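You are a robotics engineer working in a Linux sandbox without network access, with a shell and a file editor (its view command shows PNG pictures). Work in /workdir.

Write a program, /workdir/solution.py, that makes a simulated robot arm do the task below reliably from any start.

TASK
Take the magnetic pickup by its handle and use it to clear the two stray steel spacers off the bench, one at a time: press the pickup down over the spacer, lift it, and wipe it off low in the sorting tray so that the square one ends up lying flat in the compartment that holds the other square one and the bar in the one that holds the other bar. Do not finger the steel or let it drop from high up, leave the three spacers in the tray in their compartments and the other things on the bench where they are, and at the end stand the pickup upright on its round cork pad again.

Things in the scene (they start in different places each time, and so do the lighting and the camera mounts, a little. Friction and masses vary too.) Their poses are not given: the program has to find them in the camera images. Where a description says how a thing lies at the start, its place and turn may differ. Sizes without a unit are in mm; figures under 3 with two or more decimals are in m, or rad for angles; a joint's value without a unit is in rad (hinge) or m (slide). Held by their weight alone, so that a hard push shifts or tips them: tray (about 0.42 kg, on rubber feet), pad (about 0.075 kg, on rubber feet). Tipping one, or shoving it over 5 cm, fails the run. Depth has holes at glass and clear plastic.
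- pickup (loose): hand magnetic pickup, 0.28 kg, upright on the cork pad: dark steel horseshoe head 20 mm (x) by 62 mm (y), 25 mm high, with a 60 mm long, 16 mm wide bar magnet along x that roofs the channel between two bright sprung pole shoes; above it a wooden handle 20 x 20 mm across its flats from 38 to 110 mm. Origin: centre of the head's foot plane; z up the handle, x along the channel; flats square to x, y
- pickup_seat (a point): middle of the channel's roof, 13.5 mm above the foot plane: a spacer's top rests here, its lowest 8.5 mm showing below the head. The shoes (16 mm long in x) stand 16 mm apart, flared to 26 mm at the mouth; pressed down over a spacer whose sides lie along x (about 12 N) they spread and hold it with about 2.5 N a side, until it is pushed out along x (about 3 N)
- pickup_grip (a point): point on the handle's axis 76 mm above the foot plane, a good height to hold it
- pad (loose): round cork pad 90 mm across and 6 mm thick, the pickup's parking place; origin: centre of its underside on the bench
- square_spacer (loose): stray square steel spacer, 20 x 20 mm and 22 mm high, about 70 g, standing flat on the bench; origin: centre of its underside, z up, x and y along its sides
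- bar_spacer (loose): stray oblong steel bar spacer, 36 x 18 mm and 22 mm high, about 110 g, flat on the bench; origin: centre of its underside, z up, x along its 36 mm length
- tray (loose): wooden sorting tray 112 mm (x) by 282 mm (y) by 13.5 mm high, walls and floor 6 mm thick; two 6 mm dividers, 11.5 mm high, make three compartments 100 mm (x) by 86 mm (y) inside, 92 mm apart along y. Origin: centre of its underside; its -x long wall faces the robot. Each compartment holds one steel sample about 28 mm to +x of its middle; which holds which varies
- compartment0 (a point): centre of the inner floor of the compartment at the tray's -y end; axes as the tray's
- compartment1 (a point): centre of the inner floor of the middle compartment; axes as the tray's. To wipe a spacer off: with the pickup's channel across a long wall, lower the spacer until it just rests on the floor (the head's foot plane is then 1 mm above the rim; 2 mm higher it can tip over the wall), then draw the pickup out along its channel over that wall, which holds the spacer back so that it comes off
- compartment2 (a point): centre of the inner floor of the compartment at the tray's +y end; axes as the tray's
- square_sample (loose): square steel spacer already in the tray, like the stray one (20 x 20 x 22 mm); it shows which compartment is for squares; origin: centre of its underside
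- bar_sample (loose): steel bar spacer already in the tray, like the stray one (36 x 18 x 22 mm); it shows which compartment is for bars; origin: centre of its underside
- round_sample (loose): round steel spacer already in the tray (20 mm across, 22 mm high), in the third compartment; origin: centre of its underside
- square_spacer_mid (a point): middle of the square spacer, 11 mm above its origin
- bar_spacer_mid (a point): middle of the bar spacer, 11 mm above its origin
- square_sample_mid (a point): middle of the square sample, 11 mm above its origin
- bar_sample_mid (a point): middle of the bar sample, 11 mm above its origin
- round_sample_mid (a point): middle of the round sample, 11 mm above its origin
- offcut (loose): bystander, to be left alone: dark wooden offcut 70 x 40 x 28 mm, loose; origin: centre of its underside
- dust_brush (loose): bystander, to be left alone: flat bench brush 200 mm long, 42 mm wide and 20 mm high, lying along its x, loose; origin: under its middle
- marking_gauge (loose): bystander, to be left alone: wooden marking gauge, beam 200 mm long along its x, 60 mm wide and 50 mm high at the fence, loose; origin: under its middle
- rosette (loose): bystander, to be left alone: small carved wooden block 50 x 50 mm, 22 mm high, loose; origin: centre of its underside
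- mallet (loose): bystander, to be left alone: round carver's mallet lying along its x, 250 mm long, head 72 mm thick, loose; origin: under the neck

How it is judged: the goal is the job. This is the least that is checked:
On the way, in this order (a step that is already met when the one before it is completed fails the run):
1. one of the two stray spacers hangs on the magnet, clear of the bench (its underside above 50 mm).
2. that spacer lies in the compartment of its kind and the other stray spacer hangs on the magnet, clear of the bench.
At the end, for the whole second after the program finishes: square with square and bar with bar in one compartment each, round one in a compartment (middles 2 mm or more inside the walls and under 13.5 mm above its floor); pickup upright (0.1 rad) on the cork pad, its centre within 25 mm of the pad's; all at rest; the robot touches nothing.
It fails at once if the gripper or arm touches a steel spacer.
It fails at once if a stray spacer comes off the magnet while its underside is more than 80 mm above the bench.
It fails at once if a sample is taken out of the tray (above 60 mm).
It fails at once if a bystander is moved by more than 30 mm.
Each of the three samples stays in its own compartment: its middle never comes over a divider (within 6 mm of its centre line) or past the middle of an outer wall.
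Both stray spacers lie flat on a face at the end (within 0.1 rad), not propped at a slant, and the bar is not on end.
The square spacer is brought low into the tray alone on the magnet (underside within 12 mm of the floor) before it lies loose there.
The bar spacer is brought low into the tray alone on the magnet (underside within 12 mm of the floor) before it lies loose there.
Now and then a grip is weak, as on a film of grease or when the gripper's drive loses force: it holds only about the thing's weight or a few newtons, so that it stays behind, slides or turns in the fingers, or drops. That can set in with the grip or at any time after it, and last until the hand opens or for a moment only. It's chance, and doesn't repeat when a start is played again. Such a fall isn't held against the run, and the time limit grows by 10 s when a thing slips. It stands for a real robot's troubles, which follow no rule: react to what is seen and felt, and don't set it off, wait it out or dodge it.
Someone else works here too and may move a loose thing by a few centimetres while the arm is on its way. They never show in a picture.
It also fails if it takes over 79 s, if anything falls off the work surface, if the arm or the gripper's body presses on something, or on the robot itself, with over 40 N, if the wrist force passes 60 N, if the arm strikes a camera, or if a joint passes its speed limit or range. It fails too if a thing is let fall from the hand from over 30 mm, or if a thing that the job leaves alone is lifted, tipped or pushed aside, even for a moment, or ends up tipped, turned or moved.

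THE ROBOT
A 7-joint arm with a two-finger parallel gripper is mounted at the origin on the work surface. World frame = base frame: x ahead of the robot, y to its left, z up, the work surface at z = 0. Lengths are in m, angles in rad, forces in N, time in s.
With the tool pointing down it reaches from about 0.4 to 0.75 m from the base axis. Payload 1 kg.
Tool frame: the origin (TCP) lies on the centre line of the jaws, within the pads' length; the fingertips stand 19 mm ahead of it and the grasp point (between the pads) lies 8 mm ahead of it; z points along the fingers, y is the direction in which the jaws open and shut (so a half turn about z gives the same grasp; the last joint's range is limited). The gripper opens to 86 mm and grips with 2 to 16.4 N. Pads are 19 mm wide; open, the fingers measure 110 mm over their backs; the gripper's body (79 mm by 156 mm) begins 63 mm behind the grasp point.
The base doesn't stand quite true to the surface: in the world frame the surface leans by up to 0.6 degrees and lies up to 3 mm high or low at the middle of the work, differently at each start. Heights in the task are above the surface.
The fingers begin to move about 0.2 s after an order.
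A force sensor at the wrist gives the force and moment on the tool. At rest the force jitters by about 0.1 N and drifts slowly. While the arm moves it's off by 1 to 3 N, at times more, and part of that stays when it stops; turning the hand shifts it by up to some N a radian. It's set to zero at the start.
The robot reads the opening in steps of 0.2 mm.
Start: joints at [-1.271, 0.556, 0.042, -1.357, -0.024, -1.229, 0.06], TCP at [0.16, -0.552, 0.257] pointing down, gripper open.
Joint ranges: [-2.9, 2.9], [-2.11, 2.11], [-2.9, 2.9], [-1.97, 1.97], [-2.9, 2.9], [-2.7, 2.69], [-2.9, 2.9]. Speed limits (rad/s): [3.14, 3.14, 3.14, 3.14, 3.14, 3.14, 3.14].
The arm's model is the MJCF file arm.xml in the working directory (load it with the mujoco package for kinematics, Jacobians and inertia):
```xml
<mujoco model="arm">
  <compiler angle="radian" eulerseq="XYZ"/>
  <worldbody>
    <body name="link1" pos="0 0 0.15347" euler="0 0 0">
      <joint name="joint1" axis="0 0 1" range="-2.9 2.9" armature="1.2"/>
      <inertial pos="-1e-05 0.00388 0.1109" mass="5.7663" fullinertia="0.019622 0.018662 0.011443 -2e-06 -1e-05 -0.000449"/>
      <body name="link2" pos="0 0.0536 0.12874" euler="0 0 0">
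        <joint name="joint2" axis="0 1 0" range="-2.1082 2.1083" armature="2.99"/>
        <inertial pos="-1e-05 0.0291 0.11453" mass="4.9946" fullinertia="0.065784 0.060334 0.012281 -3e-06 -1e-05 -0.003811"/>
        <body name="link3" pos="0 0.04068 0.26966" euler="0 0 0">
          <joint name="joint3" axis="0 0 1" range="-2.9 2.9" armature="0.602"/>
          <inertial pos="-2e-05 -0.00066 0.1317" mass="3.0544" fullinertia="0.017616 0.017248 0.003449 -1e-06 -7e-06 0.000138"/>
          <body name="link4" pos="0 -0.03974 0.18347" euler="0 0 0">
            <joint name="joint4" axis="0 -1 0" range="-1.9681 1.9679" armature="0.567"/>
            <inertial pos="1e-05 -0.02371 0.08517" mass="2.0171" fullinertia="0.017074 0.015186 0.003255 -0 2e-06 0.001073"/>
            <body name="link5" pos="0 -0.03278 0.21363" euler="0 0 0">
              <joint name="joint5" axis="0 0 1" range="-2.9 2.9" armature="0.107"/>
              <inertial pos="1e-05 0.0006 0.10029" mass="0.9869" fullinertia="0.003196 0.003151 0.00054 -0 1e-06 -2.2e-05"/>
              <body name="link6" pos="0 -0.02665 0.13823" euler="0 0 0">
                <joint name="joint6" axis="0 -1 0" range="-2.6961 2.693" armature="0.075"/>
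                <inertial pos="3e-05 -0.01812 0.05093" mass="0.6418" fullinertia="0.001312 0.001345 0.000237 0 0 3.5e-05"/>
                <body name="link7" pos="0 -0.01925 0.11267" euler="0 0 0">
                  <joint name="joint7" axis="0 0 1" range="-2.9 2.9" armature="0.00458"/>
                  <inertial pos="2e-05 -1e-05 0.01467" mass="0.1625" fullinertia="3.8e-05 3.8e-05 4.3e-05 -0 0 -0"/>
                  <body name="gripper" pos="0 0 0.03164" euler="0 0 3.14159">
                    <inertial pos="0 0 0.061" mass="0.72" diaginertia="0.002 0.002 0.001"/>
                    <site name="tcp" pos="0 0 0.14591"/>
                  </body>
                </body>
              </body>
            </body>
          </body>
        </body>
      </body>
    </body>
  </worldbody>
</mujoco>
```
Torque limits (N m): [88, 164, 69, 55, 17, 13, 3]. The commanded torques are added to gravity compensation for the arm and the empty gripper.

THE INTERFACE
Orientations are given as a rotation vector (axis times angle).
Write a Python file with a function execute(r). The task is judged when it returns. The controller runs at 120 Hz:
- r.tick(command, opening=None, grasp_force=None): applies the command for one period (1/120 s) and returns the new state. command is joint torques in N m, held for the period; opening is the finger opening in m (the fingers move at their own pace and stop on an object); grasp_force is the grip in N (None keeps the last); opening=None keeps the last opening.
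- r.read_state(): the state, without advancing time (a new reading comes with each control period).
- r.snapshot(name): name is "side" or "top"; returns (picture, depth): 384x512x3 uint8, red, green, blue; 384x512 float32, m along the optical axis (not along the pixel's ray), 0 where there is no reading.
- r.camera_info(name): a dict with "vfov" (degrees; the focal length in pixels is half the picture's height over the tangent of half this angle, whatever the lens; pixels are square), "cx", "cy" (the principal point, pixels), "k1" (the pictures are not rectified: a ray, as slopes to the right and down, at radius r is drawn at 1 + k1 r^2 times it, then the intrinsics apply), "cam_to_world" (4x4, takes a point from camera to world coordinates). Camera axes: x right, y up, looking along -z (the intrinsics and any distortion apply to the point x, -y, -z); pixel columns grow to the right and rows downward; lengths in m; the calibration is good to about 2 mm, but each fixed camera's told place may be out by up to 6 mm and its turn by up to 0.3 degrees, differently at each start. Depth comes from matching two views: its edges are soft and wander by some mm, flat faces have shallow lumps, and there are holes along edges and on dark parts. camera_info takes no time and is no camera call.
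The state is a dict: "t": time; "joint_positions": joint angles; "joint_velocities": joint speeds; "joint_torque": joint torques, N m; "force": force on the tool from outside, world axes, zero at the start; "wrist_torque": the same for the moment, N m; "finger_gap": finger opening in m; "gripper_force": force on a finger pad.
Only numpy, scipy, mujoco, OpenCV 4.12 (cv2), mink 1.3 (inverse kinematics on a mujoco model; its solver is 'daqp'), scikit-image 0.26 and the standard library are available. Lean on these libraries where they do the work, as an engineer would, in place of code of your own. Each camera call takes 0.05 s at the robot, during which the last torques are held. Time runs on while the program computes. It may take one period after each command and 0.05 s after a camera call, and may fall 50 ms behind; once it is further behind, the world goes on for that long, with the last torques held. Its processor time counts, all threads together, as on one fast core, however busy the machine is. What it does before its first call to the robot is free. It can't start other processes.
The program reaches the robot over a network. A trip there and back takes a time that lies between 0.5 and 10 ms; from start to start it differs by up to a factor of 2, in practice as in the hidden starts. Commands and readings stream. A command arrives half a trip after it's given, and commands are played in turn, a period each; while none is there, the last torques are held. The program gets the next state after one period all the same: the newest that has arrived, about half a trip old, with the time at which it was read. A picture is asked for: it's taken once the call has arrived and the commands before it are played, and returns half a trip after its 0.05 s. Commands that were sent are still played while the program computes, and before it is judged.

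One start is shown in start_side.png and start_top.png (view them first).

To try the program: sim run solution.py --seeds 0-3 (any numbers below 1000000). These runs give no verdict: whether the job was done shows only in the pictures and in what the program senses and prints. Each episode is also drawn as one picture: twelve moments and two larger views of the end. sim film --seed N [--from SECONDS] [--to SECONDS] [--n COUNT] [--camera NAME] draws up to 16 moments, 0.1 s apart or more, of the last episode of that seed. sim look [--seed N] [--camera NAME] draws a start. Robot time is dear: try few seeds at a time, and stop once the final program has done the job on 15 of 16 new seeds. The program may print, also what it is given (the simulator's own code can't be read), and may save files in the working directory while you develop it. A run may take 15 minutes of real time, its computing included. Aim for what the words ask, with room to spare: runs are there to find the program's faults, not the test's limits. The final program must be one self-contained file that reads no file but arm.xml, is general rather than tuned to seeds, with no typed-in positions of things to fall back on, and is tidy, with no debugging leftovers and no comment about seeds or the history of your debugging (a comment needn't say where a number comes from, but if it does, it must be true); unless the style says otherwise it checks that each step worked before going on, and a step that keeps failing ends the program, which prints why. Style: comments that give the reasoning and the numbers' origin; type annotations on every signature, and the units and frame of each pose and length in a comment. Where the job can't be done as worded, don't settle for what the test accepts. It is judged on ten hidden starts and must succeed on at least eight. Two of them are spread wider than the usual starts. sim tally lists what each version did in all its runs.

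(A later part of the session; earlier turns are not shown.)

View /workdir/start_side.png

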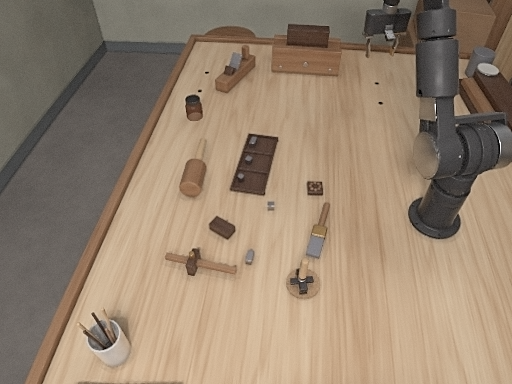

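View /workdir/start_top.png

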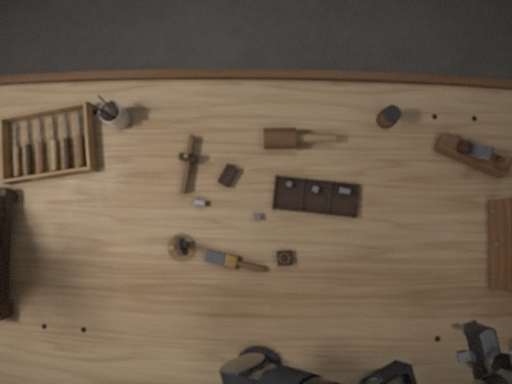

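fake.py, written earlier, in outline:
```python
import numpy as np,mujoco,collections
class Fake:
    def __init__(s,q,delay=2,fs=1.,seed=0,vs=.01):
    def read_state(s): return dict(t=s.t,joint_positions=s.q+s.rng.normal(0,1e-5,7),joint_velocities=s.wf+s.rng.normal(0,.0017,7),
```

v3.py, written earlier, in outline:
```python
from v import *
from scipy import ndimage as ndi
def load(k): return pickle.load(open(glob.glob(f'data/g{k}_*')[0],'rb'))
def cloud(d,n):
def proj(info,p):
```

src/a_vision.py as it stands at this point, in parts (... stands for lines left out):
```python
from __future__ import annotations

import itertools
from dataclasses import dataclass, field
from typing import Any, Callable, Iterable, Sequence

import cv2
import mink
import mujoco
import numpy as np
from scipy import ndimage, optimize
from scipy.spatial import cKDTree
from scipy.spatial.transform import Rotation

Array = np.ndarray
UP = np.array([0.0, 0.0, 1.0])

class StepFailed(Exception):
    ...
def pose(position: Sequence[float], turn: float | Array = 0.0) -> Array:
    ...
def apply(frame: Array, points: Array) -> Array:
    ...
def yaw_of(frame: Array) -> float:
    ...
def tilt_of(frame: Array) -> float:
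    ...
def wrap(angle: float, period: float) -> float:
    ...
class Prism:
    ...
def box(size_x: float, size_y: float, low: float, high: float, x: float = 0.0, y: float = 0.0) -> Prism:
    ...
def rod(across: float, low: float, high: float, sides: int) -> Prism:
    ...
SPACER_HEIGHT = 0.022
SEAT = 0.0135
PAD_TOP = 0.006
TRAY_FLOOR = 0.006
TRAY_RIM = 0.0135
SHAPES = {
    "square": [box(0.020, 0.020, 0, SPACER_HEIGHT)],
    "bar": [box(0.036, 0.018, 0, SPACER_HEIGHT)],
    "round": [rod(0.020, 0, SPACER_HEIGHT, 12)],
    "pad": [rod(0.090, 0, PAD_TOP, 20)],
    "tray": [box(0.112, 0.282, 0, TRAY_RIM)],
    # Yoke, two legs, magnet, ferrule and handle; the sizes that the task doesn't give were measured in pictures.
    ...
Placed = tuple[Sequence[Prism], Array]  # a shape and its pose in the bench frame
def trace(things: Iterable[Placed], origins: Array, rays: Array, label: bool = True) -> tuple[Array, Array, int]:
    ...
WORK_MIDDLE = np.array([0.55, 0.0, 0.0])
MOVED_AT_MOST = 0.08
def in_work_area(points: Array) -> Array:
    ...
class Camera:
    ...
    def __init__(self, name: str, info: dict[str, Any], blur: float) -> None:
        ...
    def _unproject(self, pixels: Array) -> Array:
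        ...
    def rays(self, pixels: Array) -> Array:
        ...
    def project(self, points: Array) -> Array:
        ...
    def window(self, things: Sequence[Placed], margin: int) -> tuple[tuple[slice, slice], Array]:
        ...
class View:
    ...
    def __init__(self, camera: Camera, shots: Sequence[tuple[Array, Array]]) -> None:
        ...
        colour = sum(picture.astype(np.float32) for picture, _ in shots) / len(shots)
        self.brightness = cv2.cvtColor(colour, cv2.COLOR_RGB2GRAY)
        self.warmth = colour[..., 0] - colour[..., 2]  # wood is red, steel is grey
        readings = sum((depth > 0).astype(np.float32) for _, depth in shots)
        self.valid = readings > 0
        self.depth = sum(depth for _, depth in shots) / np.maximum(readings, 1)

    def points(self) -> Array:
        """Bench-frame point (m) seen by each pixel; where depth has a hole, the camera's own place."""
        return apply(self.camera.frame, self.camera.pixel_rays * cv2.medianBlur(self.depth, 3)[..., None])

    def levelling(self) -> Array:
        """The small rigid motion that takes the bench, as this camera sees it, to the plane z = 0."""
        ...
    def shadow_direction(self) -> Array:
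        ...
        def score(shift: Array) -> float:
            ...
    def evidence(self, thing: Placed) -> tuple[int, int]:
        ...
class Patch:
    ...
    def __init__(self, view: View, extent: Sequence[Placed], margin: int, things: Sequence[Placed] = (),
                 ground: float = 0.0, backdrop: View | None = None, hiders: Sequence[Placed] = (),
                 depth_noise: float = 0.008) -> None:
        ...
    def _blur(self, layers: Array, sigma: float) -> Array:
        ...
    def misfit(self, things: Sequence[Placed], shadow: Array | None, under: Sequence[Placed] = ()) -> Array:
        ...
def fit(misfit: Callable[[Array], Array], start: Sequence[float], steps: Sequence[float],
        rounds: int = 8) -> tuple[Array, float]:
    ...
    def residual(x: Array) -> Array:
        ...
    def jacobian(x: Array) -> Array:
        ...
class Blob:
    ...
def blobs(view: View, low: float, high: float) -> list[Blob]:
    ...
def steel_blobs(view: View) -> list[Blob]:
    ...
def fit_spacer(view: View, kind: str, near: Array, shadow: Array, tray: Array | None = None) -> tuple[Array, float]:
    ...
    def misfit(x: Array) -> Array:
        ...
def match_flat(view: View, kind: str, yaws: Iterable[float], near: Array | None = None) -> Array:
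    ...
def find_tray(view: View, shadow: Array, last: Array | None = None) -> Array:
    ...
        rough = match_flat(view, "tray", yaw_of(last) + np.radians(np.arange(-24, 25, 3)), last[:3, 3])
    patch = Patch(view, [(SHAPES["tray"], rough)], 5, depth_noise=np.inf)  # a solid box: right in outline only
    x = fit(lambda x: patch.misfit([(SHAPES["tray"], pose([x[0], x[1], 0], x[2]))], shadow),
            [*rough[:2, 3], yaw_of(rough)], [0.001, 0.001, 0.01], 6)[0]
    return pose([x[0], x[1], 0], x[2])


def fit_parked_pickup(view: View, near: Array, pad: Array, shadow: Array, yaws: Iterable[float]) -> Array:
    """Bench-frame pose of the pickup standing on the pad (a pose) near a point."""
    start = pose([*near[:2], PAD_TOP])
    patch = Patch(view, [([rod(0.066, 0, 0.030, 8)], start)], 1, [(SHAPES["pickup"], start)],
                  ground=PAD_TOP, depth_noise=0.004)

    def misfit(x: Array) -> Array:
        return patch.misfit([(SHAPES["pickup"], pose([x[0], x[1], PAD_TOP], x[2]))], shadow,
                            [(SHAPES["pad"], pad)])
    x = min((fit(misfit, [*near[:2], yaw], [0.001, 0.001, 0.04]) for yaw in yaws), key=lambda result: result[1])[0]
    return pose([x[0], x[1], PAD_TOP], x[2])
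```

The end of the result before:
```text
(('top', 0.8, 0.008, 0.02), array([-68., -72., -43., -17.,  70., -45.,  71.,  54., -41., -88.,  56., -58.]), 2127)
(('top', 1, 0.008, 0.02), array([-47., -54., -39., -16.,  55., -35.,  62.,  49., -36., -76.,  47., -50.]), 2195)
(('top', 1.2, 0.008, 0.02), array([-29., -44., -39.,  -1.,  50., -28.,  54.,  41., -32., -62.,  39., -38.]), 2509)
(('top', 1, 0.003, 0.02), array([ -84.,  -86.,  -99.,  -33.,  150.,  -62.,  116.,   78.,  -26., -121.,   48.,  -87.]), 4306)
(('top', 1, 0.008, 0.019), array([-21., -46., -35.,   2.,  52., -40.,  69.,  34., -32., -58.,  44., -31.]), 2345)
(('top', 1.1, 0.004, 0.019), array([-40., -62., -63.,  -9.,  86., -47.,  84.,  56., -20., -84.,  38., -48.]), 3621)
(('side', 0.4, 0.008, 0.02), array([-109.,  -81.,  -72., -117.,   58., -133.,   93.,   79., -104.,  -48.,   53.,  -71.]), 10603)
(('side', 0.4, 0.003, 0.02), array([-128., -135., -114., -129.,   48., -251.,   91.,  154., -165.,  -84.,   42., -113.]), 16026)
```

```bash
cd /workdir; cat > src/b_arm.py <<'E'


# ---------------------------------------------------------------- the arm

TICK = 1 / 120
GRIP_HEIGHT = 0.076  # m up the handle
GRIP_FORCE = 16.4  # N, all there is: the press goes through the pads' friction
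JAWS_OPEN = 0.060  # m, 20 mm of room on each side of the handle
# The "hand" frame is where the pickup's own frame is when it is held as intended: z up, and the jaws
# closing along the channel, so that the pads' faces and not their friction take the moment of a wipe.
HAND_IN_TOOL = np.array([[0, 1, 0, 0], [1, 0, 0, 0], [0, 0, -1, GRIP_HEIGHT + 0.008], [0, 0, 0, 1]], float)


class Dropped(Exception):
    """The pickup has left the fingers."""


def swivel(reach: float) -> float:
    """Joint 3 (rad) for a reach (m). Near the base the elbow hits its stop unless it swings out."""
    return -0.75 * (max(0.52 - reach, 0) / 0.13) ** 1.5


def coordinates(hand: Array) -> Array:
    """A robot-frame hand pose as reach (m), bearing, height (m), yaw and two components of tilt (rad)."""
    x, y, z = hand[:3, 3]
    axis = np.cross(UP, hand[:3, 2])
    tilt = axis * tilt_of(hand) / max(np.linalg.norm(axis), 1e-9)
    bearing = np.arctan2(y, x)
    centre = bearing - np.pi / 2  # the yaw at which joint 7 is in the middle of its range
    yaw = centre + wrap(yaw_of(pose(UP, -tilt) @ hand) - centre, 2 * np.pi)
    return np.array([np.hypot(x, y), bearing, z, yaw, *tilt[:2]])


def from_coordinates(values: Array) -> Array:
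    """The inverse of `coordinates`."""
    reach, bearing, z, yaw, *tilt = values
    return pose([reach * np.cos(bearing), reach * np.sin(bearing), z], np.array([*tilt, 0])) @ pose(0 * UP, yaw)


class Arm:
    """Torque servo and paths. All poses are of the hand frame in the robot's frame (m, rad)."""

    # Tuned on a model of this arm with elastic joints and up to 25 ms of delay; stiffer gains ring.
    STIFFNESS = np.array([720, 1200, 360, 360, 72, 48, 5.0])  # N m/rad
    DAMPING = np.array([40, 80, 19, 18, 3.1, 2.1, 0.12])  # N m s/rad
    FRICTION = np.array([3.5, 10, 3.7, 3.0, 0.95, 0.65, 0.2])  # N m while sliding, measured on the arm
    VISCOSITY = np.array([2.3, 4, 1, 1, 0.5, 0.5, 0.07])  # N m s/rad

    def __init__(self, robot: Any) -> None:
        self.robot = robot
        self.model = mujoco.MjModel.from_xml_path("arm.xml")
        self.model.opt.gravity[:] = 0  # the robot adds its own gravity compensation
        self.model.opt.disableflags |= mujoco.mjtDisableBit.mjDSBL_CONSTRAINT
        self.data = mujoco.MjData(self.model)
        self.solver = mink.Configuration(self.model)
        self.reach_task = mink.FrameTask("tcp", "site", position_cost=1.0, orientation_cost=0.3)
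        self.posture_task = mink.PostureTask(self.model, [0, 0, 0.003, 0, 0, 0, 0])
        self.limits = [mink.ConfigurationLimit(self.model, min_distance_from_limits=0.04)]
        self.state = robot.read_state()
        self.joints = self.state["joint_positions"].copy()  # the servo's set point
        self.estimate, self.estimate_time = self.joints.copy(), self.state["t"]
        self.integral, self.friction = np.zeros(7), self.FRICTION.copy()
        self.opening, self.payload, self.holding = JAWS_OPEN, 0.0, False  # m, N, whether to watch the grip
        self.forces: deque[Array] = deque([np.zeros(3)], maxlen=24)

    def hand_at(self, joints: Array) -> Array:
        """Forward kinematics."""
        self.data.qpos[:] = joints
        mujoco.mj_kinematics(self.model, self.data)
        tool = pose(self.data.site_xpos[0])
        tool[:3, :3] = self.data.site_xmat[0].reshape(3, 3)
        return tool @ HAND_IN_TOOL

    def hand(self) -> Array:
        """Where the hand is."""
        return self.hand_at(self.state["joint_positions"])

    def force(self, ticks: int = 4) -> Array:
        """Wrist force (N, robot axes), averaged over the last ticks."""
        return np.mean(list(self.forces)[-ticks:], axis=0)

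    def solve(self, hands: Iterable[Array]) -> Array | None:
        """Joint angles along a run of poses, going on from the set point; None if one is out of reach."""
        self.solver.update(self.joints)
        path = []
        for hand in hands:
            self.reach_task.set_target(mink.SE3.from_matrix(hand @ np.linalg.inv(HAND_IN_TOOL)))
            self.posture_task.set_target(np.eye(7)[2] * swivel(np.hypot(*hand[:2, 3])))
            for _ in range(4):
                step = mink.solve_ik(self.solver, [self.reach_task, self.posture_task], 1.0, "daqp",
                                     damping=2e-5, limits=self.limits)
                self.solver.integrate_inplace(step, 1.0)
            if np.linalg.norm(self.reach_task.compute_error(self.solver) * [1, 1, 1, 0.2, 0.2, 0.2]) > 0.002:
                return None
            path.append(self.solver.q.copy())
        return np.array(path)

    def _send(self, torque: Array) -> None:
        """One tick, with the payload's weight added."""
        jacobian = np.zeros((3, 7))
        mujoco.mj_jacSite(self.model, self.data, jacobian, None, 0)
        self.state = self.robot.tick(torque + jacobian[2] * self.payload, self.opening, GRIP_FORCE)
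        self.forces.append(self.state["force"])

    def _servo(self, joints: Array, speeds: Array, speeds_ahead: Array, accelerations: Array) -> None:
        """One tick of tracking. `speeds_ahead` are those wanted by the time this command takes effect."""
        measured, motor_speeds = self.state["joint_positions"], self.state["joint_velocities"]
        # Angles are read at the links and speeds at the motors, with a spring between. Blending the two
        # keeps the links' ringing out of the loop.
        if self.state["t"] - self.estimate_time > 3 * TICK:
            self.estimate = measured.copy()
        self.estimate_time = self.state["t"]
        self.estimate += motor_speeds * TICK
        self.estimate += 0.3 * (measured - self.estimate)
        error = joints - self.estimate
        # Friction is the main load, so push against it whichever way a joint ought to go, and harder
        # while the joint sticks. Its size is learnt from the lag while sliding.
        direction = np.clip((speeds_ahead + 7 * error) / 0.005, -1, 1)
        sticking = np.exp(-(motor_speeds / 0.01) ** 2)
        learnt = 2.0 * self.STIFFNESS * error * np.sign(speeds) * (np.abs(speeds) > 0.01) * (1 - sticking) * TICK
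        self.friction = np.clip(self.friction + learnt, 0.6 * self.FRICTION, 1.6 * self.FRICTION)
        self.integral = np.clip(self.integral + 2.5 * self.STIFFNESS * error * TICK,
                                -0.4 * self.FRICTION, 0.4 * self.FRICTION)
        self.data.qpos[:], self.data.qvel[:], self.data.qacc[:] = joints, speeds, accelerations
        mujoco.mj_inverse(self.model, self.data)
        self.joints = joints
        self._send(self.data.qfrc_inverse + self.VISCOSITY * speeds + self.STIFFNESS * error + self.integral
                   + self.DAMPING * (speeds - motor_speeds) + self.friction * (0.85 + 0.25 * sticking) * direction)

    def _check_grip(self) -> None:
        """Raise if the jaws have closed to well under the handle's 20 mm."""
        if self.holding and self.state["finger_gap"] < 0.014:
            self.holding, self.payload = False, 0.0
            self.brake()
            raise Dropped("the pickup left the fingers")

    def brake(self) -> None:
        """Come to a stop from the present speed, at no more than 4 rad/s^2."""
        speeds = self.state["joint_velocities"].copy()
        ticks = int(np.abs(speeds).max() / 4 / TICK) + 1
        self.joints = self.state["joint_positions"].copy()
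        for left in np.linspace(1, 0, ticks + 1)[1:]:
            self._servo(self.joints + speeds * left * TICK, speeds * left, speeds * left, -speeds / ticks / TICK)

    def rest(self, seconds: float) -> None:
        """Wait with the servo off. Joint friction holds the arm, also while the program looks or thinks."""
        self.data.qpos[:] = self.state["joint_positions"]
        mujoco.mj_forward(self.model, self.data)
        self.integral *= 0
        for _ in range(max(1, round(seconds / TICK))):
            self._send(-self.DAMPING * self.state["joint_velocities"] / 2)
            self._check_grip()

    def _follow(self, path: Callable[[float], Array], duration: float, stop: Callable[[], bool] | None) -> bool:
        """Track poses given over time (s); True if `stop` ended it early."""
        times = np.linspace(0, duration, max(6, int(duration / 0.06)))
        knots = self.solve(path(t) for t in times[1:])
        if knots is None:
            raise StepFailed(f"the way to {path(duration)[:3, 3].round(3)} is out of the arm's reach")
        knots = np.vstack([self.joints, knots])
        times *= max(1, np.abs(np.diff(knots, axis=0)).max() / times[1] / 2.2)  # 70 % of the speed limit
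        spline = interpolate.CubicSpline(times, knots, bc_type="clamped")
        now = np.append(np.arange(0, times[-1], TICK), times[-1])
        ahead = np.minimum(now + 2 * TICK, times[-1])
        for sample in zip(spline(now), spline(now, 1), spline(ahead, 1), spline(ahead, 2) * (ahead < times[-1])[:, None]):
            self._servo(*sample)
            self._check_grip()
            if stop is not None and stop():
                self.brake()
                return True
        return False

    def settle(self, tolerance: float = 0.0006) -> None:
        """Servo until the hand has stayed within `tolerance` (m) of the set point, or for 0.5 s."""
        goal, still, calm = self.hand_at(self.joints)[:3, 3], np.zeros(7), 0
        for _ in range(60):
            self._servo(self.joints, still, still, still)
            self._check_grip()
            near = np.linalg.norm(self.hand()[:3, 3] - goal) < tolerance
            calm = calm + 1 if near and np.abs(self.state["joint_velocities"]).max() < 0.03 else 0
            if calm == 6:
                break
        self.rest(TICK)

    def move(self, *hands: Array, tolerance: float = 0.003, stop: Callable[[], bool] | None = None) -> bool:
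        """Go through poses, in arcs about the base and with corners slightly rounded; True if stopped."""
        corners = np.array([coordinates(hand) for hand in (self.hand_at(self.joints), *hands)])
        legs = np.diff(corners, axis=0)
        lengths = np.linalg.norm(legs[:, :3] * np.c_[np.ones(len(legs)), corners[1:, 0], np.ones(len(legs))], axis=1)
        # A minimum-jerk leg peaks at 1.875 L/T in speed and 5.77 L/T^2 in acceleration.
        speed, acceleration = (0.55, 1.2) if self.holding else (0.9, 1.8)
        spans = np.max([1.875 * lengths / speed, np.sqrt(5.77 * lengths / acceleration),
                        1.875 * np.abs(legs[:, 3] - legs[:, 1]) / 2.1, 1.875 * np.hypot(*legs[:, 4:].T) / 0.9,
                        np.full(len(legs), 0.3)], axis=0)
        starts = np.r_[0, np.cumsum(spans[:-1] - 0.2)]

        def path(t: float) -> Array:
            s = np.clip((t - starts) / spans, 0, 1)
            return from_coordinates(corners[0] + (10 * s ** 3 - 15 * s ** 4 + 6 * s ** 5) @ legs)
        stopped = self._follow(path, starts[-1] + spans[-1], stop)
        self.settle(tolerance)
        return stopped

    def slide(self, shift: Array, speed: float, stop: Callable[[], bool] | None = None) -> bool:
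        """Go straight by `shift` (m) at a steady speed (m/s); True if `stop` ended it early."""
        start, cruise, ramp = self.hand_at(self.joints), np.linalg.norm(shift) / speed, 0.12

        def ramped(t: float) -> float:
            return float(np.clip(t, 0, ramp) ** 2 / (2 * ramp) + max(t - ramp, 0))
        stopped = self._follow(lambda t: pose(shift * (ramped(t) - ramped(t - cruise)) / cruise) @ start,
                               cruise + ramp, stop)
        self.rest(TICK)
        return stopped

    def touch_down(self, distance: float, speed: float, force: float) -> bool:
        """Go down by at most `distance` (m) until pushed back with `force` (N); whether that happened."""
        self.rest(0.12)
        zero = self.force(12)[2]  # the sensor's zero shifts with every move, so take it afresh
        return self.slide(-UP * distance, speed, lambda: self.force()[2] - zero > force)

    def set_jaws(self, opening: float) -> float:
        """Order an opening (m), wait until the fingers stop and return their gap (m)."""
        self.opening = opening
        self.rest(0.3)  # they start 0.2 s after the order
        for _ in range(30):
            gap = self.state["finger_gap"]
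            self.rest(0.06)
            if abs(self.state["finger_gap"] - gap) < 0.0003:
                break
        return self.state["finger_gap"]
E
cat > src/c_job.py <<'E'


# ---------------------------------------------------------------- the scene

PITCH = 0.092  # m between compartments
WALL = 0.050  # m from a compartment's middle to the inside of a long wall
LENGTH = {"square": 0.020, "bar": 0.036}  # m along the channel
HANGS = SPACER_HEIGHT - SEAT  # m of a held spacer that show below the foot plane
HEAD = np.array([0, 0, 0.020])  # the point of the pickup that pictures place best, whatever its tilt
FINGERS = [box(0.046, 0.021, GRIP_HEIGHT - 0.012, GRIP_HEIGHT + 0.063)]  # closed on the handle; hand frame
AROUND_PICKUP = [rod(0.080, -0.012, 0.120, 8)]


class Retry(Exception):
    """A step did not work, but the pickup is where it should be and the step can be tried again."""


class Slipped(Exception):
    """The pickup is still between the fingers, but has moved there."""


def in_tray(tray: Array, points: Array, margin: float = 0.0) -> Array:
    """Which bench-frame points lie over the tray, grown by `margin` (m)."""
    return (np.abs(apply(np.linalg.inv(tray), points)[..., :2]) < SHAPES["tray"][0].halves[:2] + margin).all(-1)


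def compartment_of(tray: Array, point: Array) -> int:
    """The compartment (-1, 0 or 1 along the tray's y) that a bench-frame point is over."""
    return int(np.clip(round(apply(np.linalg.inv(tray), point)[1] / PITCH), -1, 1))


def clearance(parts: Iterable[Prism], frame: Array, points: Array) -> float:
    """Sideways room (m) between boxes at an upright pose and those points that reach up to them."""
    local = apply(np.linalg.inv(frame), points)
    room = 0.1
    for part in parts:
        high = local[local[:, 2] > part.centre[2] - part.halves[2] - 0.004]  # depth noise is about 2 mm
        room = (np.abs(high - part.centre) - part.halves)[:, :2].max(1).min(initial=room)
    return float(room)


class HandEye:
    """Kalman filter for how the bench frame sits in the robot's, and the pickup in the hand.

    The cameras' told poses are out by more than the shoes' flare forgives, so they are corrected by
    watching the pickup itself. State: bench shift (3, m), bench turn (3, rad), and the pickup's shift
    along the hand's y and z (m); the jaws fix its x and its yaw.
    """

    def __init__(self, bench: Array) -> None:
        self.bench = bench  # robot frame to bench frame
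        self.grip = np.eye(4)  # pickup frame to hand frame
        self.covariance = np.diag([0.003] * 3 + [0.002, 0.002, 0.003, 0, 0]) ** 2

    def pickup(self, hand: Array) -> Array:
        """The held pickup's bench-frame pose for a robot-frame hand pose."""
        return self.bench @ hand @ self.grip

    def hand(self, pickup: Array) -> Array:
        """The robot-frame hand pose that puts the held pickup at a bench-frame pose."""
        return np.linalg.inv(self.bench) @ pickup @ np.linalg.inv(self.grip)

    def new_grip(self) -> None:
        """Forget where the pickup sat in the hand."""
        self.grip = np.eye(4)
        self.covariance[6:], self.covariance[:, 6:] = 0, 0
        self.covariance[6:, 6:] = np.eye(2) * 0.02 ** 2

    def observe(self, hand: Array, head: Array, axes: Array, noise: Sequence[float], gate: float = np.inf) -> bool:
        """Take in the head's bench-frame place (m), known to `noise` (m) along the rows of `axes`.

        False, and no update, if that is more than `gate` standard deviations from what was expected.
        """
        pickup = self.pickup(hand)
        expected = apply(pickup, HEAD)
        slopes = axes @ np.hstack([np.eye(3), np.cross(np.eye(3), expected - WORK_MIDDLE).T, pickup[:3, 1:3]])
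        self.covariance[:3, :3] += np.eye(3) * 0.0004 ** 2  # lens and arm errors differ from place to place
        spread = slopes @ self.covariance @ slopes.T + np.diag(noise) ** 2
        surprise = axes @ (head - expected)
        if surprise @ np.linalg.solve(spread, surprise) > gate ** 2:
            return False
        gain = self.covariance @ slopes.T @ np.linalg.inv(spread)
        change = gain @ surprise
        self.covariance -= gain @ slopes @ self.covariance
        self.bench = pose(WORK_MIDDLE + change[:3], change[3:6]) @ pose(-WORK_MIDDLE) @ self.bench
        self.grip = self.grip @ pose([0, *change[6:]])
        return True


class Scene:
    """What the cameras have shown. All poses and points are in the bench frame (m)."""

    def __init__(self, arm: Arm) -> None:
        """Survey the bench while the arm is still out of the way."""
        self.arm = arm
        # The blurs (pixels) are those with which renderings match the pictures best.
        self.cameras = {name: Camera(name, arm.robot.camera_info(name), blur)
                        for name, blur in (("top", 0.9), ("side", 0.4))}
        top, side = self.look("top", 4), self.look("side", 4)
        levellings = [view.levelling() for view in (top, side)]
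        for view, levelling in zip((top, side), levellings):
            view.camera.frame = levelling @ view.camera.frame
        self.shadow = top.shadow_direction()
        handles = [blob for blob in blobs(top, 0.09, 0.13) if blob.length < 0.04]
        if not handles:
            raise StepFailed("the pickup's handle is not to be seen")
        handle = min(handles, key=lambda blob: np.linalg.norm(blob.middle - WORK_MIDDLE)).middle
        self.pad = match_flat(top, "pad", [0], handle)
        self.pickup = fit_standing_pickup(top, pose([*handle[:2], PAD_TOP]), self.shadow, self.pad, None, 4)
        self.tray = find_tray(top, self.shadow)
        steel = [blob for blob in steel_blobs(top) if np.linalg.norm((blob.middle - handle)[:2]) > 0.04]
        self.strays = self._tell_strays(top, [blob for blob in steel if not in_tray(self.tray, blob.middle)])
        self.places = self._tell_samples(top, side, [blob for blob in steel if in_tray(self.tray, blob.middle)])
        shift = self._register(side)
        # Each camera gives one estimate of where the robot's frame lies; their mean is the best guess.
        levellings[0] = shift @ levellings[0]
        self.bench = pose(np.mean([frame[:3, 3] for frame in levellings], axis=0),
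                          Rotation.from_matrix([frame[:3, :3] for frame in levellings]).mean().as_rotvec())
        self.first_side = side
        self.memory = {view.camera.name: view.blank() for view in (top, side)}
        for view in (top, side):
            self.remember(view, self.pickup)

    def _tell_strays(self, top: View, found: Sequence[Blob]) -> dict[str, Array]:
        """Poses of the two stray spacers, by kind."""
        if len(found) < 2:
            raise StepFailed(f"{len(found)} stray spacers are to be seen, not 2")
        fits = [{kind: fit_spacer(top, kind, blob.middle, self.shadow) for kind in LENGTH} for blob in found]
        square, bar = min(itertools.permutations(fits, 2), key=lambda two: two[0]["square"][1] + two[1]["bar"][1])
        return {"square": square["square"][0], "bar": bar["bar"][0]}

    def _tell_samples(self, top: View, side: View, found: list[Blob]) -> dict[str, int]:
        """Each kind's compartment. Round and square differ by little, so both cameras vote."""
        found.sort(key=lambda blob: blob.length)
        places = [compartment_of(self.tray, blob.middle) for blob in found]
        if sorted(places) != [-1, 0, 1]:
            raise StepFailed("the tray doesn't show one sample in each compartment")
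        squareness = np.zeros(2)
        for view, tray in ((top, self.tray), (side, find_tray(side, self.shadow, self.tray))):
            for index, blob in enumerate(found[:2]):
                near = apply(tray @ np.linalg.inv(self.tray), blob.middle)
                squareness[index] += (fit_spacer(view, "round", near, self.shadow, tray)[1]
                                      - fit_spacer(view, "square", near, self.shadow, tray)[1])
        return {"square": places[squareness.argmax()], "bar": places[2]}

    def _register(self, side: View) -> Array:
        """Shift the top camera, and all it found, to agree with the side camera, which does the fine work."""
        seen = [self.pickup[:3, 3]]
        handles = blobs(side, 0.09, 0.13)
        near = min((blob.middle for blob in handles), key=lambda p: np.linalg.norm((p - seen[0])[:2]), default=seen[0])
        pickup = fit_standing_pickup(side, pose([*near[:2], PAD_TOP], yaw_of(self.pickup)), self.shadow, self.pad, None, 2)
        rough = (pickup - self.pickup)[:3, 3]
        strays = {kind: fit_spacer(side, kind, frame[:3, 3] + rough, self.shadow)[0] for kind, frame in self.strays.items()}
        shift = pose(np.median([rough, *((strays[kind] - self.strays[kind])[:3, 3] for kind in strays)], axis=0))
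        self.cameras["top"].frame = shift @ self.cameras["top"].frame
        self.pickup, self.strays, self.pad, self.tray = pickup, strays, shift @ self.pad, shift @ self.tray
        return shift

    def look(self, name: str, count: int) -> View:
        """Take `count` pictures with one camera; the arm must be at rest."""
        shots = [self.arm.robot.snapshot(name) for _ in range(count)]
        self.arm.rest(TICK)
        return View(self.cameras[name], shots)

    def remember(self, view: View, pickup: Array) -> None:
        """Keep what a view shows of the bench, where neither the arm nor the pickup is in the way."""
        hidden = view.valid & (view.points()[..., 2] > 0.085)  # the tallest loose thing is 72 mm
        window, centres = view.camera.window([(AROUND_PICKUP, pickup)], 0)
        rays = view.camera.rays(centres).reshape(-1, 3).T
        hidden[window] |= trace([(AROUND_PICKUP, pickup)], view.camera.frame[:3, 3:], rays)[1].reshape(centres.shape[:2]) > 0
        self.memory[view.camera.name].copy_from(view, view.valid & ~ndimage.binary_dilation(hidden, iterations=3))

    def clutter(self, near: Array, radius: float) -> Array:
        """Points (n, 3) on things within `radius` of a place: all from above, the moved ones from the side too."""
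        side = self.memory["side"]
        moved = ndimage.binary_opening(side.valid & (side.depth < self.first_side.depth - 0.012))
        points = np.vstack([self.memory["top"].points().reshape(-1, 3), side.points()[moved]])
        points = points[(points[:, 2] > 0.009) & (points[:, 2] < 0.085)]
        return points[np.linalg.norm(points[:, :2] - near[:2], axis=1) < radius]

    def find_stray(self, view: View, kind: str) -> Array | None:
        """A stray's pose, at its last place or wherever it has been moved; None if it isn't to be seen."""
        last = self.strays[kind][:3, 3]
        others = [frame[:3, 3] for other, frame in self.strays.items() if other != kind]
        shown, gone = view.evidence((SHAPES[kind], self.strays[kind]))
        places = [last] if shown > max(8, 3 * gone) else []
        for blob in steel_blobs(view):
            column = ([box(0.016, 0.016, 0, SPACER_HEIGHT)], pose([*blob.middle[:2], 0]))
            was_there, was_free = self.first_side.evidence(column)
            new = was_free > was_there or np.linalg.norm((blob.middle - last)[:2]) < 0.03
            if (new and not in_tray(self.tray, blob.middle)
                    and all(np.linalg.norm((blob.middle - other)[:2]) > 0.02 for other in others)):
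                places.append(blob.middle)
        for place in sorted(places, key=lambda point: np.linalg.norm((point - last)[:2]))[:2]:
            frame = fit_spacer(view, kind, place, self.shadow)[0]
            shown, gone = view.evidence((SHAPES[kind], frame))
            if shown > max(8, 2 * gone):
                return frame
        return None


# ---------------------------------------------------------------- the job

CARRY = 0.072  # m, foot plane above the bench: a spacer's underside is then midway between 50 and 80 mm
PICKUP_WEIGHT = 0.28 * 9.81
SPACER_WEIGHT = {None: 0.0, "square": 0.07 * 9.81, "bar": 0.11 * 9.81}
HALF_TURN = pose(0 * UP, np.pi)


class Job:
    """The steps of the task. Poses are the pickup's, in the bench frame (m, rad), unless named `hand`."""

    def __init__(self, robot: Any) -> None:
        self.arm = Arm(robot)
        self.arm.rest(TICK)
        self.scene = Scene(self.arm)
        self.eye = HandEye(self.scene.bench)
        self.load: str | None = None  # the spacer on the magnet

    # Moving and looking

    def held(self) -> Array:
        """Where the pickup is if it sits in the hand as last seen."""
        return self.eye.pickup(self.arm.hand())

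    def facing(self, goal: Array) -> Array:
        """Of a pose and its half turn, which serve alike, the one that the wrist reaches more easily."""
        now = coordinates(self.arm.hand())[3]

        def effort(option: Array) -> float:
            reach, bearing, _, yaw = coordinates(self.eye.hand(option))[:4]
            last_joint = bearing - np.pi / 2 - yaw + 0.8 * swivel(reach)
            return abs(yaw - now) + 0.5 * abs(yaw) + 10 * (abs(last_joint) > 2.6)
        return min((goal, goal @ HALF_TURN), key=effort)

    def travel(self, *goals: Array, tolerance: float = 0.003) -> None:
        """Rise clear of everything on the way, cross to above the first pose, then go through the poses."""
        start = self.eye.pickup(self.arm.hand_at(self.arm.joints))
        ends = [coordinates(frame) for frame in (start, goals[0])]
        way = np.array([from_coordinates(values)[:2, 3] for values in np.linspace(*ends, 30)])
        points = self.scene.clutter(WORK_MIDDLE, 0.7)
        under = points[cKDTree(way).query(points[:, :2])[0] < 0.05, 2]
        height = max(CARRY, under.max(initial=0) + HANGS + 0.010)
        route = [at_height(start, height)] if start[2, 3] < height - 0.006 else []
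        route += [at_height(goals[0], height)] if goals[0][2, 3] < height - 0.001 else []
        self.arm.move(*(self.eye.hand(frame) for frame in (*route, *goals)), tolerance=tolerance)

    def lookout(self, target: Array, distance: float) -> Array:
        """A pose near a target from which the side camera sees both it and the head, against bare bench."""
        camera = self.scene.cameras["side"].frame[:3, 3]
        away = np.arctan2(*(target[:3, 3] - camera)[1::-1])
        # The gripper's body hides the head if the jaws point within some 45 degrees of the camera.
        skew = wrap(yaw_of(target) - away - np.pi / 2, np.pi)
        yaw = yaw_of(target) - skew + np.clip(skew, -0.7, 0.7)
        points = self.scene.clutter(target[:3, 3], 0.3)

        def drawback(option: Array) -> float:
            head = apply(option, HEAD)
            behind = head + (head - camera) * head[2] / (camera - head)[2]
            busy = (np.linalg.norm((points - behind)[:, :2], axis=1) < 0.055).sum()
            return busy + 1e4 * (not 0.41 < np.hypot(*head[:2]) < 0.74)
        return min((pose([*(target[:2, 3] + distance * stretch * np.array([np.cos(away + turn), np.sin(away + turn)])), CARRY], yaw)
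                    for turn, stretch in ((0, 1), (0.7, 1.3), (-0.7, 1.3), (1.4, 1.7), (-1.4, 1.7))), key=drawback)

    def look(self, count: int = 3) -> View:
        """Look from the side, check that the pickup still sits right in the hand, and note the bench."""
        self.arm.rest(0.05)
        side, hand = self.scene.look("side", count), self.arm.hand()
        self.check_seat(side, hand)
        for view in (side, self.scene.look("top", 1)):
            self.scene.remember(view, self.held())
        return side

    def check_seat(self, side: View, hand: Array) -> None:
        """Find the held pickup in a view: refine the calibration with it, or raise if it has slipped."""
        expected = self.eye.pickup(hand)
        shape = with_load(self.load)
        extent = [([rod(0.070, -0.010, 0.055, 8)], expected)]
        patch = Patch(side, extent, 3, [(shape, expected)], backdrop=self.scene.memory["side"],
                      hiders=[(FINGERS, self.eye.bench @ hand)], depth_noise=0.004)

        def placed(x: Array) -> Array:
            return expected @ pose(HEAD + x[:3], np.array([x[3], 0, 0])) @ pose(-HEAD)
        x, cost = fit(lambda x: patch.misfit([(shape, placed(x))], None), np.zeros(4), [0.001, 0.001, 0.001, 0.03], 10)
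        head = apply(placed(x), HEAD)
        ray = head - side.camera.frame[:3, 3]
        axes = np.linalg.svd(ray[None])[2]
        log("seat", (axes @ (head - apply(expected, HEAD)) * 1e3).round(1), (x[:3] * 1e3).round(1), np.degrees(x[3]).round(1), side.evidence((shape, placed(x))), round(cost), patch.use.mean().round(2))
        self.eye.observe(hand, head, axes, [0.003, 0.0007, 0.0007])

    # Steps

    def take(self) -> None:
        """Grasp the upright pickup by its handle."""
        scene, arm = self.scene, self.arm
        self.eye.new_grip()
        arm.opening = JAWS_OPEN
        above = pose(UP * 0.065)  # the fingertips then clear the handle's top by 20 mm
        self.travel(at_height(self.lookout(self.facing(scene.pickup), 0.07), scene.pickup[2, 3] + 0.075))
        side = scene.look("side", 3)
        handles = [blob.middle for blob in blobs(side, 0.09, 0.13)
                   if np.linalg.norm((blob.middle - scene.pickup[:3, 3])[:2]) < MOVED_AT_MOST]
        if not handles:
            raise Dropped("the pickup isn't standing where it was")
        start = pose([*handles[0][:2], scene.pickup[2, 3]], yaw_of(scene.pickup))
        moved = np.linalg.norm((start - scene.pickup)[:2, 3]) > 0.008
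        if moved:
            scene.pad = match_flat(side, "pad", [0], scene.pad[:3, 3])
        scene.pickup = fit_standing_pickup(side, start, scene.shadow, scene.pad, self.load, 4 if moved else 1)
        goal = self.facing(scene.pickup)
        log("take", goal[:3, 3].round(4), np.degrees(yaw_of(goal)).round(1), moved)
        arm.move(self.eye.hand(above @ goal), self.eye.hand(goal), tolerance=0.001)
        gap = arm.set_jaws(0.0)
        log("gap", gap)
        if not 0.018 < gap < 0.0225:
            raise Slipped(f"the jaws closed to {gap * 1000:.1f} mm, not on the handle's flats")
        # Closing drew the pickup along the jaws, but left it where it was in the other two directions.
        self.eye.observe(arm.hand(), apply(goal, HEAD), goal[:3, 1:3].T, [0.001, 0.0005])
        arm.holding, arm.payload = True, PICKUP_WEIGHT + SPACER_WEIGHT[self.load]

    def press_pose(self, kind: str) -> Array:
        """The pose that seats a stray, turned so as to leave the most room to the things around it."""
        spacer = self.scene.strays[kind]
        points = self.scene.clutter(spacer[:3, 3], 0.1)
        points = points[np.linalg.norm((points - spacer[:3, 3])[:, :2], axis=1) > LENGTH[kind] / 2 + 0.009]
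        options = [self.facing(spacer @ pose(UP * HANGS, turn)) for turn in ((0, np.pi / 2) if kind == "square" else (0,))]
        return max(options, key=lambda option: min(clearance(SHAPES["pickup"][:4], option, points), 0.015)
                   - 0.002 * abs(wrap(yaw_of(option), np.pi)))

    def press(self, kind: str) -> None:
        """Press the pickup down over a stray and lift it."""
        scene, arm = self.scene, self.arm
        for distance in (0.045, 0.045, 0.10):
            self.travel(self.lookout(self.press_pose(kind), distance))
            found = scene.find_stray(self.look(4), kind)
            if found is not None:
                moved = np.linalg.norm((found - scene.strays[kind])[:3, 3])
                log("stray", found[:3, 3].round(4), np.degrees([yaw_of(found), yaw_of(scene.strays[kind])]).round(1), round(moved * 1e3, 1))
                scene.strays[kind] = found
                if moved < 0.01:
                    break
        else:
            raise Dropped(f"the {kind} spacer is not to be seen")
        seated = self.press_pose(kind)
        self.travel(at_height(seated, SPACER_HEIGHT + 0.005), tolerance=0.0005)
        arm.touch_down(self.held()[2, 3] - HANGS + 0.005, 0.018, 19.0)
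        short = self.held()[2, 3] - HANGS
        log("press", round(short * 1e3, 1), ((self.held() - seated)[:2, 3] * 1e3).round(1))
        if short > 0.003:
            raise Retry(f"the pickup stopped {short * 1000:.0f} mm short of seating the {kind} spacer")
        self.eye.observe(arm.hand(), UP * (HANGS + HEAD[2]), UP[None], [0.0006])
        self.load = kind
        arm.payload = PICKUP_WEIGHT + SPACER_WEIGHT[kind]
        self.travel(self.lookout(seated, 0.045))
        shown, gone = self.look(2).evidence((SHAPES[kind], scene.strays[kind]))
        log("lifted", shown, gone)
        if shown > gone:
            self.load = None
            raise Retry(f"the {kind} spacer stayed on the bench")

    def plan_wipe(self, kind: str) -> tuple[Array, Array]:
        """Where to set the spacer on the compartment's floor, and the stroke (m) that strips it off."""
        tray, place = self.scene.tray, self.scene.places[kind]
        points = self.scene.clutter(apply(tray, [0, place * PITCH, 0]), 0.16)
        points = points[~in_tray(tray, points, 0.007) | (points[:, 2] > TRAY_RIM + 0.006)]
        start = WALL - LENGTH[kind] / 2 - 0.006  # the tray's place is good to about 3 mm
        stroke = WALL + 0.008 + 0.007 - start  # the shoes, 8 mm each way, end 7 mm past the spacer
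        swept = [box(0.020 + stroke, 0.062, 0, 0.025, stroke / 2), box(0.060 + stroke, 0.016, SEAT, 0.025, stroke / 2),
                 box(LENGTH[kind], 0.020, -HANGS, SEAT)]

        def merit(option: tuple[float, float]) -> float:
            room = clearance(swept, placed(*option), points)
            ends = np.linalg.norm(apply(placed(*option), [[0, 0, 0], [stroke, 0, 0]])[:, :2], axis=1)
            # Given room enough, wipe toward the robot and near the compartment's middle.
            return min(room, 0.014) - 0.1 * abs(option[1]) - 0.001 * option[0] - (ends.min() < 0.385 or ends.max() > 0.77)

        def placed(wall: float, aside: float) -> Array:
            return tray @ pose([wall * start, place * PITCH + aside, TRAY_FLOOR + HANGS], 0.0 if wall > 0 else np.pi)
        option = max(itertools.product((-1, 1), np.linspace(-0.024, 0.024, 13)), key=merit)
        best = placed(*option)
        log("plan", option, round(clearance(swept, best, points) * 1e3, 1))
        return self.facing(best), best[:3, 0] * stroke

    def wipe(self, kind: str) -> None:
        """Lower the spacer into its compartment and draw the pickup off it over the wall."""
        scene, arm = self.scene, self.arm
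        self.travel(at_height(self.plan_wipe(kind)[0], CARRY))
        last, scene.tray = scene.tray, find_tray(self.look(), scene.shadow, scene.tray)
        log("tray", ((scene.tray - last)[:2, 3] * 1e3).round(1), np.degrees(yaw_of(scene.tray) - yaw_of(last)).round(1))
        down, stroke = self.plan_wipe(kind)
        self.travel(pose(UP * 0.012) @ down, tolerance=0.001)
        touched = arm.touch_down(0.018, 0.014, 2.0)
        short = (self.held() - down)[2, 3]
        log("floor", touched, round(short * 1e3, 1))
        if not touched or abs(short) > 0.004:
            raise Retry(f"the {kind} spacer didn't meet the tray's floor where expected")
        self.eye.observe(arm.hand(), apply(down, HEAD), UP[None], [0.0006])
        arm.payload = PICKUP_WEIGHT
        arm.slide(stroke @ self.eye.bench[:3, :3], 0.025)
        log("wiped", ((self.held() - down)[2, 3] * 1e3).round(1))
        self.load = None
        self.travel(at_height(self.held(), CARRY))
        side = self.look(2)
        last, scene.tray = scene.tray, find_tray(side, scene.shadow, scene.tray)
        log("tray", ((scene.tray - last)[:2, 3] * 1e3).round(1), np.degrees(yaw_of(scene.tray) - yaw_of(last)).round(1))
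        left = pose(stroke / np.linalg.norm(stroke) * 0.006 - UP * HANGS) @ down
        log("left", side.evidence((SHAPES[kind], left)))
        del scene.strays[kind]

    def park(self) -> None:
        """Stand the pickup on the pad, let go and draw back."""
        scene, arm = self.scene, self.arm
        self.travel(self.lookout(self.facing(scene.pad), 0.08))
        scene.pad = match_flat(self.look(), "pad", [0], scene.pad[:3, 3])
        goal = pose([*scene.pad[:2, 3], PAD_TOP], yaw_of(self.held()))
        self.travel(pose(UP * 0.008) @ goal, tolerance=0.001)
        arm.touch_down(0.016, 0.016, 2.5)
        log("pad", ((self.held() - goal)[:3, 3] * 1e3).round(1))
        arm.holding, arm.payload = False, 0.0
        arm.set_jaws(JAWS_OPEN)
        self.travel(at_height(self.lookout(goal, 0.07), 0.08))
        log("end", scene.look("side", 2).evidence((SHAPES["pickup"], goal)))

    def run(self) -> None:
        self.take()
        for kind in sorted(self.scene.strays, key=lambda k: -self.scene.strays[k][1, 3]):
            for _ in range(3):
                try:
                    self.press(kind)
                    break
                except Retry as e:
                    log(e)
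            self.wipe(kind)
        self.park()


def at_height(frame: Array, height: float) -> Array:
    """A pose moved straight up or down to a height (m)."""
    return pose(UP * (height - frame[2, 3])) @ frame


def execute(r: Any) -> None:
    Job(r).run()
E
python - <<'E'
s=open('src/a_vision.py').read()
s=s.replace("from dataclasses import dataclass, field","from collections import deque\nfrom dataclasses import dataclass").replace("import ndimage, optimize","import interpolate, ndimage, optimize").replace("import itertools","import copy\nimport itertools")
s=s[:s.index("def fit_parked_pickup")]+'''def with_load(kind: str | None) -> list[Prism]:
    """The pickup's shape, with a spacer of this kind on the magnet."""
    return SHAPES["pickup"] + [Prism(part.centre - UP * (SPACER_HEIGHT - SEAT), part.normals, part.halves)
                               for part in SHAPES.get(kind, [])]


def fit_standing_pickup(view: View, start: Array, shadow: Array, pad: Array, load: str | None, turns: int) -> Array:
    """Bench-frame pose of the upright pickup, from a guess of the right height tried at `turns` yaws."""
    height, shape = start[2, 3], with_load(load)
    patch = Patch(view, [([rod(0.066, 0, 0.030, 8)], start)], 1, [(shape, start)],
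                  ground=0.0 if load else height, depth_noise=0.004)

    def misfit(x: Array) -> Array:
        return patch.misfit([(shape, pose([x[0], x[1], height], x[2]))], shadow, [(SHAPES["pad"], pad)])
    x = min((fit(misfit, [*start[:2, 3], yaw], [0.001, 0.001, 0.04])
             for yaw in yaw_of(start) + np.arange(turns) * np.pi / turns), key=lambda result: result[1])[0]
    return pose([x[0], x[1], height], x[2])
'''
s=s.replace('''    def points(self) -> Array:''','''    def blank(self) -> View:
        """A view from the same camera with no readings in it."""
        other = copy.copy(self)
        other.brightness, other.warmth = self.brightness.copy(), self.warmth.copy()
        other.depth, other.valid = np.zeros_like(self.depth), np.zeros_like(self.valid)
        return other

    def copy_from(self, other: View, where: Array) -> None:
        """Take over another view's pixels where a mask says so."""
        for name in ("brightness", "warmth", "depth", "valid"):
            np.copyto(getattr(self, name), getattr(other, name), where=where)

    def points(self) -> Array:''')
open('src/a_vision.py','w').write(s)
E
cat > src/z_dev.py <<'E'

import pickle,time,traceback
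_R=None
def log(*a):
    print('%.1f'%_R.last['t'],*a)
class Rec:
    def __init__(s,r): s.r=r;s.L=[];s.shots=[];s.last=r.read_state();s.arm=None
    def read_state(s): return s.r.read_state()
    def camera_info(s,n): return s.r.camera_info(n)
    def snapshot(s,n):
        x=s.r.snapshot(n);s.shots.append((s.last['t'],n,x,s.last['joint_positions']));return x
    def tick(s,tau,o=None,g=None):
        if FAULT: o,g=FAULT(s,o,g)
        st=s.last=s.r.tick(tau,o,g);a=s.arm
        s.L.append(np.r_[st['t'],a.joints,st['joint_positions'],st['joint_velocities'],tau,st['force'],st['wrist_torque'],st['finger_gap'],st['gripper_force'],a.friction]);return st
FAULT=None
_exec=execute;_init=Arm.__init__
def _i(self,robot): robot.arm=self;_init(self,robot)
Arm.__init__=_i
def execute(r):
    global _R
    _R=Rec(r);key='%05d'%(abs(r.camera_info('top')['cam_to_world'][0,3])*1e7%1e5)
    try:_exec(_R)
    except Exception: print(traceback.format_exc()[-900:])
    log('done',key)
    pickle.dump((np.array(_R.L),_R.shots,{n:r.camera_info(n) for n in('side','top')}),open(f'data/r{key}.pkl','wb'))
E
cat > build.sh <<'E'
cat src/a_vision.py src/b_arm.py src/c_job.py src/z_dev.py > dev.py
E
sh build.sh; cat > off.py <<'E'
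import dev,numpy as np,time,sys
from fake import Fake;from v3 import load
for k in range(12):
    d=load(k);r=Fake(d['s']['joint_positions']);r.camera_info=lambda n:d['info'][n];i=[0]
    def snap(n): i[0]+=1;return d[n][i[0]%len(d[n])]
    r.snapshot=snap;R=dev._R=dev.Rec(r);t=time.process_time();j=dev.Job(R);s=j.scene
    print(k,round(time.process_time()-t,2),s.places,{a:(b[:2,3].round(3),np.degrees(dev.yaw_of(b)).round()) for a,b in s.strays.items()},np.degrees(dev.yaw_of(s.pickup)).round())
    for kk in s.strays: j.plan_wipe(kk);j.press_pose(kk)
try:j.run()
except Exception as e:print(repr(e))
E
OMP_NUM_THREADS=1 python off.py
```

```text
0 1.73 {'square': -1, 'bar': 1} {'square': (array([0.49 , 0.063]), np.float64(51.0)), 'bar': (array([0.569, 0.026]), np.float64(140.0))} 139.0
0.0 plan (-1, np.float64(0.0)) 16.9
0.0 plan (-1, np.float64(0.0)) 15.9
1 1.72 {'square': -1, 'bar': 1} {'square': (array([ 0.582, -0.038]), np.float64(61.0)), 'bar': (array([0.396, 0.145]), np.float64(101.0))} 3.0
0.0 plan (-1, np.float64(0.019999999999999997)) 14.9
0.0 plan (-1, np.float64(0.0)) 16.2
2 1.76 {'square': 0, 'bar': -1} {'square': (array([0.47 , 0.258]), np.float64(-18.0)), 'bar': (array([0.512, 0.008]), np.float64(-12.0))} 153.0
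0.0 plan (-1, np.float64(0.016)) 15.8
0.0 plan (-1, np.float64(0.0)) 16.1
3 1.91 {'square': -1, 'bar': 1} {'square': (array([0.444, 0.193]), np.float64(14.0)), 'bar': (array([ 0.588, -0.042]), np.float64(55.0))} -21.0
0.0 plan (-1, np.float64(0.0)) 14.4
0.0 plan (-1, np.float64(0.0)) 17.0
4 2.03 {'square': 0, 'bar': 1} {'square': (array([0.624, 0.109]), np.float64(31.0)), 'bar': (array([0.53 , 0.266]), np.float64(68.0))} 0.0
0.0 plan (-1, np.float64(0.0)) 21.8
0.0 plan (-1, np.float64(0.0)) 19.1
5 1.9 {'square': 0, 'bar': -1} {'square': (array([ 0.616, -0.072]), np.float64(20.0)), 'bar': (array([0.568, 0.063]), np.float64(85.0))} 2.0
0.0 plan (-1, np.float64(0.0)) 15.7
0.0 plan (-1, np.float64(0.0)) 21.1
6 2.14 {'square': 1, 'bar': 0} {'square': (array([0.56 , 0.169]), np.float64(13.0)), 'bar': (array([0.557, 0.032]), np.float64(-17.0))} 27.0
0.0 plan (-1, np.float64(0.024)) 10.0
0.0 plan (-1, np.float64(0.0)) 18.5
7 1.96 {'square': 1, 'bar': -1} {'square': (array([ 0.54, -0.09]), np.float64(-15.0)), 'bar': (array([0.692, 0.119]), np.float64(-38.0))} -17.0
0.0 plan (-1, np.float64(0.019999999999999997)) 13.6
0.0 plan (-1, np.float64(0.0)) 17.9
8 1.81 {'square': -1, 'bar': 0} {'square': (array([0.531, 0.202]), np.float64(12.0)), 'bar': (array([0.497, 0.024]), np.float64(64.0))} 145.0
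0.0 plan (-1, np.float64(0.0)) 19.8
0.0 plan (-1, np.float64(0.0)) 18.5
9 1.64 {'square': -1, 'bar': 1} {'square': (array([ 0.48 , -0.139]), np.float64(31.0)), 'bar': (array([0.516, 0.197]), np.float64(41.0))} 161.0
0.0 plan (1, np.float64(0.008)) 15.0
0.0 plan (-1, np.float64(0.0)) 17.3
10 1.66 {'square': 1, 'bar': -1} {'square': (array([ 0.617, -0.083]), np.float64(93.0)), 'bar': (array([0.407, 0.147]), np.float64(-7.0))} -13.0
0.0 plan (-1, np.float64(0.0)) 25.6
0.0 plan (-1, np.float64(0.0)) 18.1
11 1.65 {'square': -1, 'bar': 0} {'square': (array([0.433, 0.056]), np.float64(52.0)), 'bar': (array([0.433, 0.23 ]), np.float64(89.0))} 2.0
0.0 plan (-1, np.float64(-0.016)) 14.9
0.0 plan (-1, np.float64(0.0)) 17.0
2.2 take [0.4472 0.3379 0.006 ] -177.1 False
3.9 gap 0.08
Slipped("the jaws closed to 80.0 mm, not on the handle's flats")
```

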